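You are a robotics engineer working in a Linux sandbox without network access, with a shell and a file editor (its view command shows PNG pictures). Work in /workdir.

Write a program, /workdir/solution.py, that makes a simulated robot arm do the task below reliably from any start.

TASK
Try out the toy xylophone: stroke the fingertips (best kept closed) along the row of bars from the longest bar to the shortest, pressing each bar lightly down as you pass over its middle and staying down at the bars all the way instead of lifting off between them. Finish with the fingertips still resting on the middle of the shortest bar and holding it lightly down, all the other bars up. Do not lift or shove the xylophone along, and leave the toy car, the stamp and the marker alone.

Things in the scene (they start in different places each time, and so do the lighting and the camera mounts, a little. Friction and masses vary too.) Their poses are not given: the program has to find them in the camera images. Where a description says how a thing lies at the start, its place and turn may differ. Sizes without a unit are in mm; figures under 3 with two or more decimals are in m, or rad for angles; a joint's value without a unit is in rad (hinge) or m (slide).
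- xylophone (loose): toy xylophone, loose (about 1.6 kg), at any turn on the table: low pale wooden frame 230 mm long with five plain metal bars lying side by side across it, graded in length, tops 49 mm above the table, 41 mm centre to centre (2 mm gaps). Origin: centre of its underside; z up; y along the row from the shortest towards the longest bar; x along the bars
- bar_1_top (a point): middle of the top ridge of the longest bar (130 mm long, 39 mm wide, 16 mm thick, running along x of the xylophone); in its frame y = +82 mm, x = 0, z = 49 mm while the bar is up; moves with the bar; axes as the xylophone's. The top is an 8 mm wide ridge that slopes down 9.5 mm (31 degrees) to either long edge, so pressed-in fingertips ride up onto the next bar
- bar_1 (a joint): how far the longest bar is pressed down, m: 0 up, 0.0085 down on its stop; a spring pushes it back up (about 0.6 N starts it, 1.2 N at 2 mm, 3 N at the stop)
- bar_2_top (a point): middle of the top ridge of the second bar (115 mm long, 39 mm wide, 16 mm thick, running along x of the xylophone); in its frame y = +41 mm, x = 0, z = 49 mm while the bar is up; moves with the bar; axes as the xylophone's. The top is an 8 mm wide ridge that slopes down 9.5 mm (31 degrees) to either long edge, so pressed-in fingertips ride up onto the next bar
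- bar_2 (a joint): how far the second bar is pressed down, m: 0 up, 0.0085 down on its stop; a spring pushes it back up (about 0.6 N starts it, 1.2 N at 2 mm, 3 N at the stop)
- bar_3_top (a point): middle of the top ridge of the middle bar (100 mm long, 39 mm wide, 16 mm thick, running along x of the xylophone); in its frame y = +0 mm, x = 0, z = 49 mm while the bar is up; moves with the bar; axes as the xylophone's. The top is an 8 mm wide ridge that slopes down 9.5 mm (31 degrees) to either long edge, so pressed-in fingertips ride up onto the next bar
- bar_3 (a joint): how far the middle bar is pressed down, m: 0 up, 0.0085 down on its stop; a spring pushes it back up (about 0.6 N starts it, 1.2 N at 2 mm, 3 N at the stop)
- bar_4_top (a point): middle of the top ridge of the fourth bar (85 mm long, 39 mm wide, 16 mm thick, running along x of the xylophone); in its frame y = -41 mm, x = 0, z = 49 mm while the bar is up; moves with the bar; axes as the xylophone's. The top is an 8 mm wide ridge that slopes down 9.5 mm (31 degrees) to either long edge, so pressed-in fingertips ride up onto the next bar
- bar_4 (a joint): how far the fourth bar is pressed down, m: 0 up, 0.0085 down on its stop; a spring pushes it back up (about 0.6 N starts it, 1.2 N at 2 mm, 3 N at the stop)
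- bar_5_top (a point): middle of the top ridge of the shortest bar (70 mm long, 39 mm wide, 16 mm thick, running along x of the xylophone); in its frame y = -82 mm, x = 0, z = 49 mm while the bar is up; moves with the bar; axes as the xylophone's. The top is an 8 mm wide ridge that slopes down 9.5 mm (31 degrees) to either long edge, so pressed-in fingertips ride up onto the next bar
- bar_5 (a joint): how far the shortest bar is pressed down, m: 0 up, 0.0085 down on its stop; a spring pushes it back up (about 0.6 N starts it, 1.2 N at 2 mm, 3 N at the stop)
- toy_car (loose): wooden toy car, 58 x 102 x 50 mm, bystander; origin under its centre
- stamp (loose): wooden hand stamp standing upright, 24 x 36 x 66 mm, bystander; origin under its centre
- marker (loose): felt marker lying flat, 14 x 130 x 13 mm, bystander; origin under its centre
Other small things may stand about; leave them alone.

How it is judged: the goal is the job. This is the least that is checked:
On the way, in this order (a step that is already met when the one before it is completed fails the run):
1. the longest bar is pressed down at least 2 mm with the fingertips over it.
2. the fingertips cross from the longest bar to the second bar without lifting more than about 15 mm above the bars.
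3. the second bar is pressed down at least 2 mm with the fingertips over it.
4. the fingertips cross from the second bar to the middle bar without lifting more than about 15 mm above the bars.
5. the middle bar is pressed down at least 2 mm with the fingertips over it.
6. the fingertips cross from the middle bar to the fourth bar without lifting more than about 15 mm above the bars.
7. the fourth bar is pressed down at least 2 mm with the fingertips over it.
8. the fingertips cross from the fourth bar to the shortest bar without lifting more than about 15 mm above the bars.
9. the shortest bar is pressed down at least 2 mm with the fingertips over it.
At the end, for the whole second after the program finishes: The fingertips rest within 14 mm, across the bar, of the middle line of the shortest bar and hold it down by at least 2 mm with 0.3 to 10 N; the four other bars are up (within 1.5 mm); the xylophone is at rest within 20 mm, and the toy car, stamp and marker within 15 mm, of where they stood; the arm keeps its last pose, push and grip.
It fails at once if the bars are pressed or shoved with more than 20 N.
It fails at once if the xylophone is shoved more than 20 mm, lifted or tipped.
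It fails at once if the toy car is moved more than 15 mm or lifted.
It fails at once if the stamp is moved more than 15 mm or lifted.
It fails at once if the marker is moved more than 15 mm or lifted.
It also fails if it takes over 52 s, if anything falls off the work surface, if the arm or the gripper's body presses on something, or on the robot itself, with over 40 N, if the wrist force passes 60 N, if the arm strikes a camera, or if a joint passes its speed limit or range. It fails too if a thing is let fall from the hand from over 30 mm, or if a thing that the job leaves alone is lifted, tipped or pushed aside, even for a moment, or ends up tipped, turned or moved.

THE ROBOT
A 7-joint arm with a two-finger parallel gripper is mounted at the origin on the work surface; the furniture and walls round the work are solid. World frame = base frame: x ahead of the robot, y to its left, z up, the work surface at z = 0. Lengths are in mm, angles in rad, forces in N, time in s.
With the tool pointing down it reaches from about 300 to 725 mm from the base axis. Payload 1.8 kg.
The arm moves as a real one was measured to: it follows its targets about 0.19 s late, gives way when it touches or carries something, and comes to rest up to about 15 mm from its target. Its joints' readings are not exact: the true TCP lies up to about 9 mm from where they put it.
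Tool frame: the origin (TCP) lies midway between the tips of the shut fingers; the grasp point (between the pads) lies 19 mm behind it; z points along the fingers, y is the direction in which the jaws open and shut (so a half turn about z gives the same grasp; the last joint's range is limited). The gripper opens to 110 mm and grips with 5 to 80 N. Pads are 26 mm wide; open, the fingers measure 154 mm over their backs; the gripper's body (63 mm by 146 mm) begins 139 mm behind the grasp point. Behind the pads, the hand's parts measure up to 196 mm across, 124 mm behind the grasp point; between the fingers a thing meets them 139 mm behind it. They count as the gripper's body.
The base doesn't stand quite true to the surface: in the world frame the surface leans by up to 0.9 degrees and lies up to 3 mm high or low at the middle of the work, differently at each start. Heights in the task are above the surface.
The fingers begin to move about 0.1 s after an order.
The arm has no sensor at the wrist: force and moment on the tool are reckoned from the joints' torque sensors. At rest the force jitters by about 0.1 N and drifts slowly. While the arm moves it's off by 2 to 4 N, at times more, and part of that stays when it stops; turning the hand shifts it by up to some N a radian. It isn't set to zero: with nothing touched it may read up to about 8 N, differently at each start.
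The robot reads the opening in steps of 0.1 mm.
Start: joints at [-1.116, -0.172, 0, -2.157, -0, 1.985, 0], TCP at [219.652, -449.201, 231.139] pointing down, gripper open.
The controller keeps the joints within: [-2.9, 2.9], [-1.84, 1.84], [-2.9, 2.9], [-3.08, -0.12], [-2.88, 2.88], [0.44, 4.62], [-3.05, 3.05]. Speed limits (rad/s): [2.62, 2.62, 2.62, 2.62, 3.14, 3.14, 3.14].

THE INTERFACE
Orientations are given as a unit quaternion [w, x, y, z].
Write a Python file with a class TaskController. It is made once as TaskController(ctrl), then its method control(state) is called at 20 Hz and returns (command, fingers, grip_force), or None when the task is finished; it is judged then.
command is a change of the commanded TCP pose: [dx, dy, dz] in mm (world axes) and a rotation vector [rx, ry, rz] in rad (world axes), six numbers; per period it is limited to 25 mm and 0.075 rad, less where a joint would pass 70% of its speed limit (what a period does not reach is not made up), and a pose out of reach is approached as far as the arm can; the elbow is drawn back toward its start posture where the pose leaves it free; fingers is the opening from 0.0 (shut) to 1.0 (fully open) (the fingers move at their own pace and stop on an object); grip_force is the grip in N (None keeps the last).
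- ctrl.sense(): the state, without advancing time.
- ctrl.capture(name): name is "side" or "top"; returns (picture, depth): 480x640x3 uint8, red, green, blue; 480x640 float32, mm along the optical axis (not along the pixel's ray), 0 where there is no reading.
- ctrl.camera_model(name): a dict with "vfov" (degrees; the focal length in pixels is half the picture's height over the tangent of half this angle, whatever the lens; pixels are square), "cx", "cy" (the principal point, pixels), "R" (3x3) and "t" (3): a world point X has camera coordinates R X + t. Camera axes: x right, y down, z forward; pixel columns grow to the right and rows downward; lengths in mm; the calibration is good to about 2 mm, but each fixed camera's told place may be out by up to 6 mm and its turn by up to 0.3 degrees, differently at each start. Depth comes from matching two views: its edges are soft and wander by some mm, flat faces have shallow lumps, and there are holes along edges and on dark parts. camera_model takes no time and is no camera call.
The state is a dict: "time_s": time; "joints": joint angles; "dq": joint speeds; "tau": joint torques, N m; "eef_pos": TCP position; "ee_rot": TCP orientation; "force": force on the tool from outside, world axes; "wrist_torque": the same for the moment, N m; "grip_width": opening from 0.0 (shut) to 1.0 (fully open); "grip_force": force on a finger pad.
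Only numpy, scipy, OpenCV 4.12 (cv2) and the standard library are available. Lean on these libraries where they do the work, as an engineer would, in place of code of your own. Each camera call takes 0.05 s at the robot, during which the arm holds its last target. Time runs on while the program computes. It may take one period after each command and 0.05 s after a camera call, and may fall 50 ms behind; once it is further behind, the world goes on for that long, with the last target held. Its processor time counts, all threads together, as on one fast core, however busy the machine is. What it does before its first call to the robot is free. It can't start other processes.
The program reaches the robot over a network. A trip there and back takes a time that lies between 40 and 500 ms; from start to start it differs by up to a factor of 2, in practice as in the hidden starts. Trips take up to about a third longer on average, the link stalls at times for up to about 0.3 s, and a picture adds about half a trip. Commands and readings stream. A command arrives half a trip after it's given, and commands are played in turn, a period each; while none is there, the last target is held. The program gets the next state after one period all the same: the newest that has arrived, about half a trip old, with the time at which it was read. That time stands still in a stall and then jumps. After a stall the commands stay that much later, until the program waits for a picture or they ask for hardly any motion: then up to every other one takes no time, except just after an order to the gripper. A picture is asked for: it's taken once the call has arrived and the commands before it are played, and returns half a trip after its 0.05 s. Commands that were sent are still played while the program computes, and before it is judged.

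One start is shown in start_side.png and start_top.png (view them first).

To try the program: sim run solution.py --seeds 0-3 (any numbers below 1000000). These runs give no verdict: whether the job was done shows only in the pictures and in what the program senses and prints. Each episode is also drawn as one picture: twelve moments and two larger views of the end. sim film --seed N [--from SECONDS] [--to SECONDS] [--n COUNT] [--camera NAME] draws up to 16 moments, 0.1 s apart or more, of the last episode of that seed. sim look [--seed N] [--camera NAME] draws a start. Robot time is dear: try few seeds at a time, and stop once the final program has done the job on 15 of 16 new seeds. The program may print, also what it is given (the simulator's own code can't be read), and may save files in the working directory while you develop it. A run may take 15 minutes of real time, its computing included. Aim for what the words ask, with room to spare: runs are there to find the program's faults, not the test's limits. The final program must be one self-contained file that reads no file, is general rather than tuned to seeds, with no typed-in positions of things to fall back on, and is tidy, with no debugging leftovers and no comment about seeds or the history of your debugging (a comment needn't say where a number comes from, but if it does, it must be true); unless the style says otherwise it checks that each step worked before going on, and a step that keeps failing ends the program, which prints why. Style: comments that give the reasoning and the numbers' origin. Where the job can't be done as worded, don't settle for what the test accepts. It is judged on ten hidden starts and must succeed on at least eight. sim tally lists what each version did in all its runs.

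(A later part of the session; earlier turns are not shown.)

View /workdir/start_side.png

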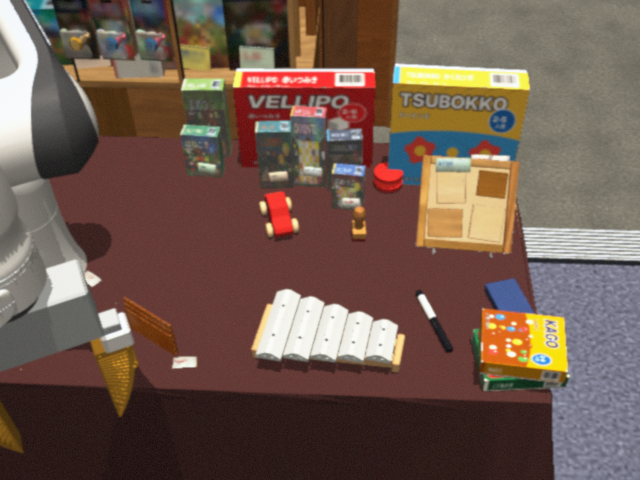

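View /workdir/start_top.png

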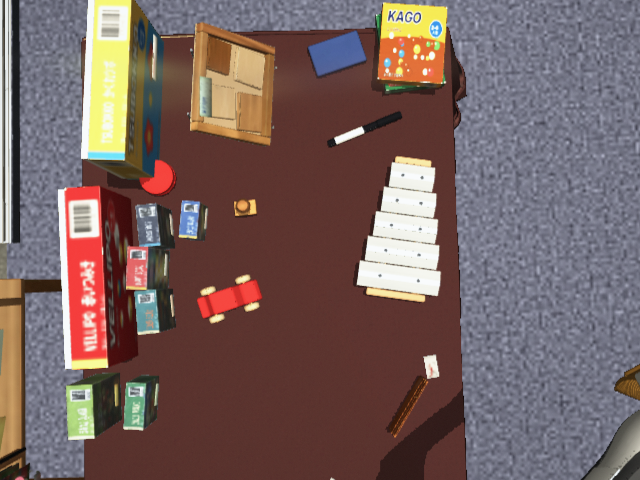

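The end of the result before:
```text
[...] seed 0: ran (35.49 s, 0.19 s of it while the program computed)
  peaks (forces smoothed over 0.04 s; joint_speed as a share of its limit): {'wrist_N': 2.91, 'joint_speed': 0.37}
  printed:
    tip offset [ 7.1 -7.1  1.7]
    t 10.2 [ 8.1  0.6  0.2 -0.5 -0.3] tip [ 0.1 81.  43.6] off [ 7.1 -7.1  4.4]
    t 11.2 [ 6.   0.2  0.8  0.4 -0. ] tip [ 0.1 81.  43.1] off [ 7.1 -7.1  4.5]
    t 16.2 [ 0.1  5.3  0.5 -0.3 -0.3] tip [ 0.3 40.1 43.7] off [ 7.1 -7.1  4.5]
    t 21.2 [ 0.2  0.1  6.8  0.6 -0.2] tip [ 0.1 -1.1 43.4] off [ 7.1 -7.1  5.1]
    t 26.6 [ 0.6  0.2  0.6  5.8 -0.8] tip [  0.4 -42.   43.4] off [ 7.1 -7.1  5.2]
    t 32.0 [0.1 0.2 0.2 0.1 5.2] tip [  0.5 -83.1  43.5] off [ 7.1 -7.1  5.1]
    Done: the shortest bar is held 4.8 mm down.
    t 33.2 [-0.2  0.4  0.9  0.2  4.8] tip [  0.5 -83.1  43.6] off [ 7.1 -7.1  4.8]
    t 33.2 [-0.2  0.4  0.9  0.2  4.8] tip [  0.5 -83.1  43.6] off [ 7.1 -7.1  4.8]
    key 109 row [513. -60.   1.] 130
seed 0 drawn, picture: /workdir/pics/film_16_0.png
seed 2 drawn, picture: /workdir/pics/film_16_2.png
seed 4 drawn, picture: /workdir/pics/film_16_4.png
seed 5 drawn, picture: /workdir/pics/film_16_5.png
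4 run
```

```bash
cd /workdir; for k in 109 255 318 507; do python3 an.py $k; cp p.png p$k.png; cp t.png t$k.png; done
```

View /workdir/p507.png

View /workdir/t507.png

View /workdir/t318.png

```text
  109 bar 3 pin press [-0.1  8. ] slide [ 0. -0.] tip [-24.9  18.5  76. ]
  109 bar 1 pin press [ 8.6 -2.4] slide [ 0. -0.] tip [ 0.1 81.  43.6]
  109 bar 1 pin press [6.6 3.6] slide [-0. -0.] tip [ 0.1 81.  43.1]
  109 bar 2 pin press [6.2 2.7] slide [-0. -0.] tip [ 0.3 40.1 43.7]
  109 bar 3 pin press [ 6.2 -1.4] slide [ 0. -0.] tip [ 0.1 -1.1 43.4]
  109 bar 4 pin press [ 6. -0.] slide [0. 0.] tip [  0.4 -42.   43.4]
  109 bar 5 pin press [ 3.8 -0.9] slide [-0.   0.1] tip [  0.5 -83.1  43.5]
  109 bar 5 pin press [ 3.9 -1.5] slide [0. 0.] tip [  0.5 -83.1  43.6]
  109 bar 5 pin press [ 3.9 -1. ] slide [0. 0.] tip [  0.5 -83.1  43.9]
  255 bar 2 pin press [-0.2  0.1] slide [ 0.  -0.2] tip [16.8 22.6 75.8]
  255 bar 1 pin press [0.5 8. ] slide [0.1 0.1] tip [-0.1 82.4 44. ]
  255 bar 2 pin press [6.  6.3] slide [ 0. -0.] tip [ 1. 39. 44.]
  255 bar 3 pin press [6.3 4.8] slide [0.1 0.1] tip [ 0.8 -1.1 44. ]
  255 bar 4 pin press [5.3 3.1] slide [0.1 0.1] tip [  0.4 -42.1  43.7]
  255 bar 5 pin press [5.  3.2] slide [ 0. -0.] tip [  0.4 -83.   43.8]
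  255 bar 5 pin press [5.  2.9] slide [ 0. -0.] tip [  0.4 -83.1  43.9]
  255 bar 5 pin press [5.1 3.1] slide [ 0. -0.] tip [  0.4 -83.1  44.5]
  318 bar 3 pin press [ 0.5 -6.8] slide [-0.   0.1] tip [-30.5  -0.9  76.2]
  318 bar 1 pin press [5.1 3.1] slide [0. 0.] tip [ 0.  81.6 43.7]
  318 bar 2 pin press [6.7 1.5] slide [0. 0.] tip [-0.1 39.8 43.8]
  318 bar 3 pin press [6.8 3.8] slide [-0.  0.] tip [-0.3 -1.4 44. ]
  318 bar 4 pin press [6.9 0.7] slide [-0.  0.] tip [ -0.1 -43.6  43.8]
  318 bar 5 pin press [4.6 1.2] slide [0. 0.] tip [ -0.1 -83.5  43.8]
  318 bar 5 pin press [4.8 0.4] slide [0. 0.] tip [ -0.1 -83.5  43.3]
  318 bar 5 pin press [ 4.  11.9] slide [ 0. -0.] tip [ -0.2 -83.7  42.8]
  318 bar 5 pin press [ 4.  -0.9] slide [0. 0.] tip [ -0.2 -83.7  43.3]
  507 bar 4 pin press [-0.3  2.4] slide [-0.   0.4] tip [  3.7 -32.5  77.9]
  507 bar 1 pin press [8.5 8.6] slide [0.  0.6] tip [ 0.9 80.3 43.6]
  507 bar 1 pin press [8.4 8.6] slide [-0.   0.7] tip [ 0.8 80.5 42.4]
  507 bar 2 pin press [6.3 6. ] slide [0.  0.5] tip [-0.6 40.4 43.7]
  507 bar 3 pin press [6.7 5.8] slide [-0.   0.5] tip [-1.1 -2.4 43.2]
  507 bar 4 pin press [6.2 6.4] slide [-0.   0.3] tip [ -1.1 -43.6  43.3]
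  507 bar 5 pin press [5.6 6.2] slide [0.1 2. ] tip [ -1.  -84.2  43. ]
  507 bar 5 pin press [6.1 6.5] slide [0.2 0.2] tip [ -1.  -84.1  43.4]
  507 bar 5 pin press [6.1 6.5] slide [0.5 0.1] tip [ -1.  -84.1  43.2]
```

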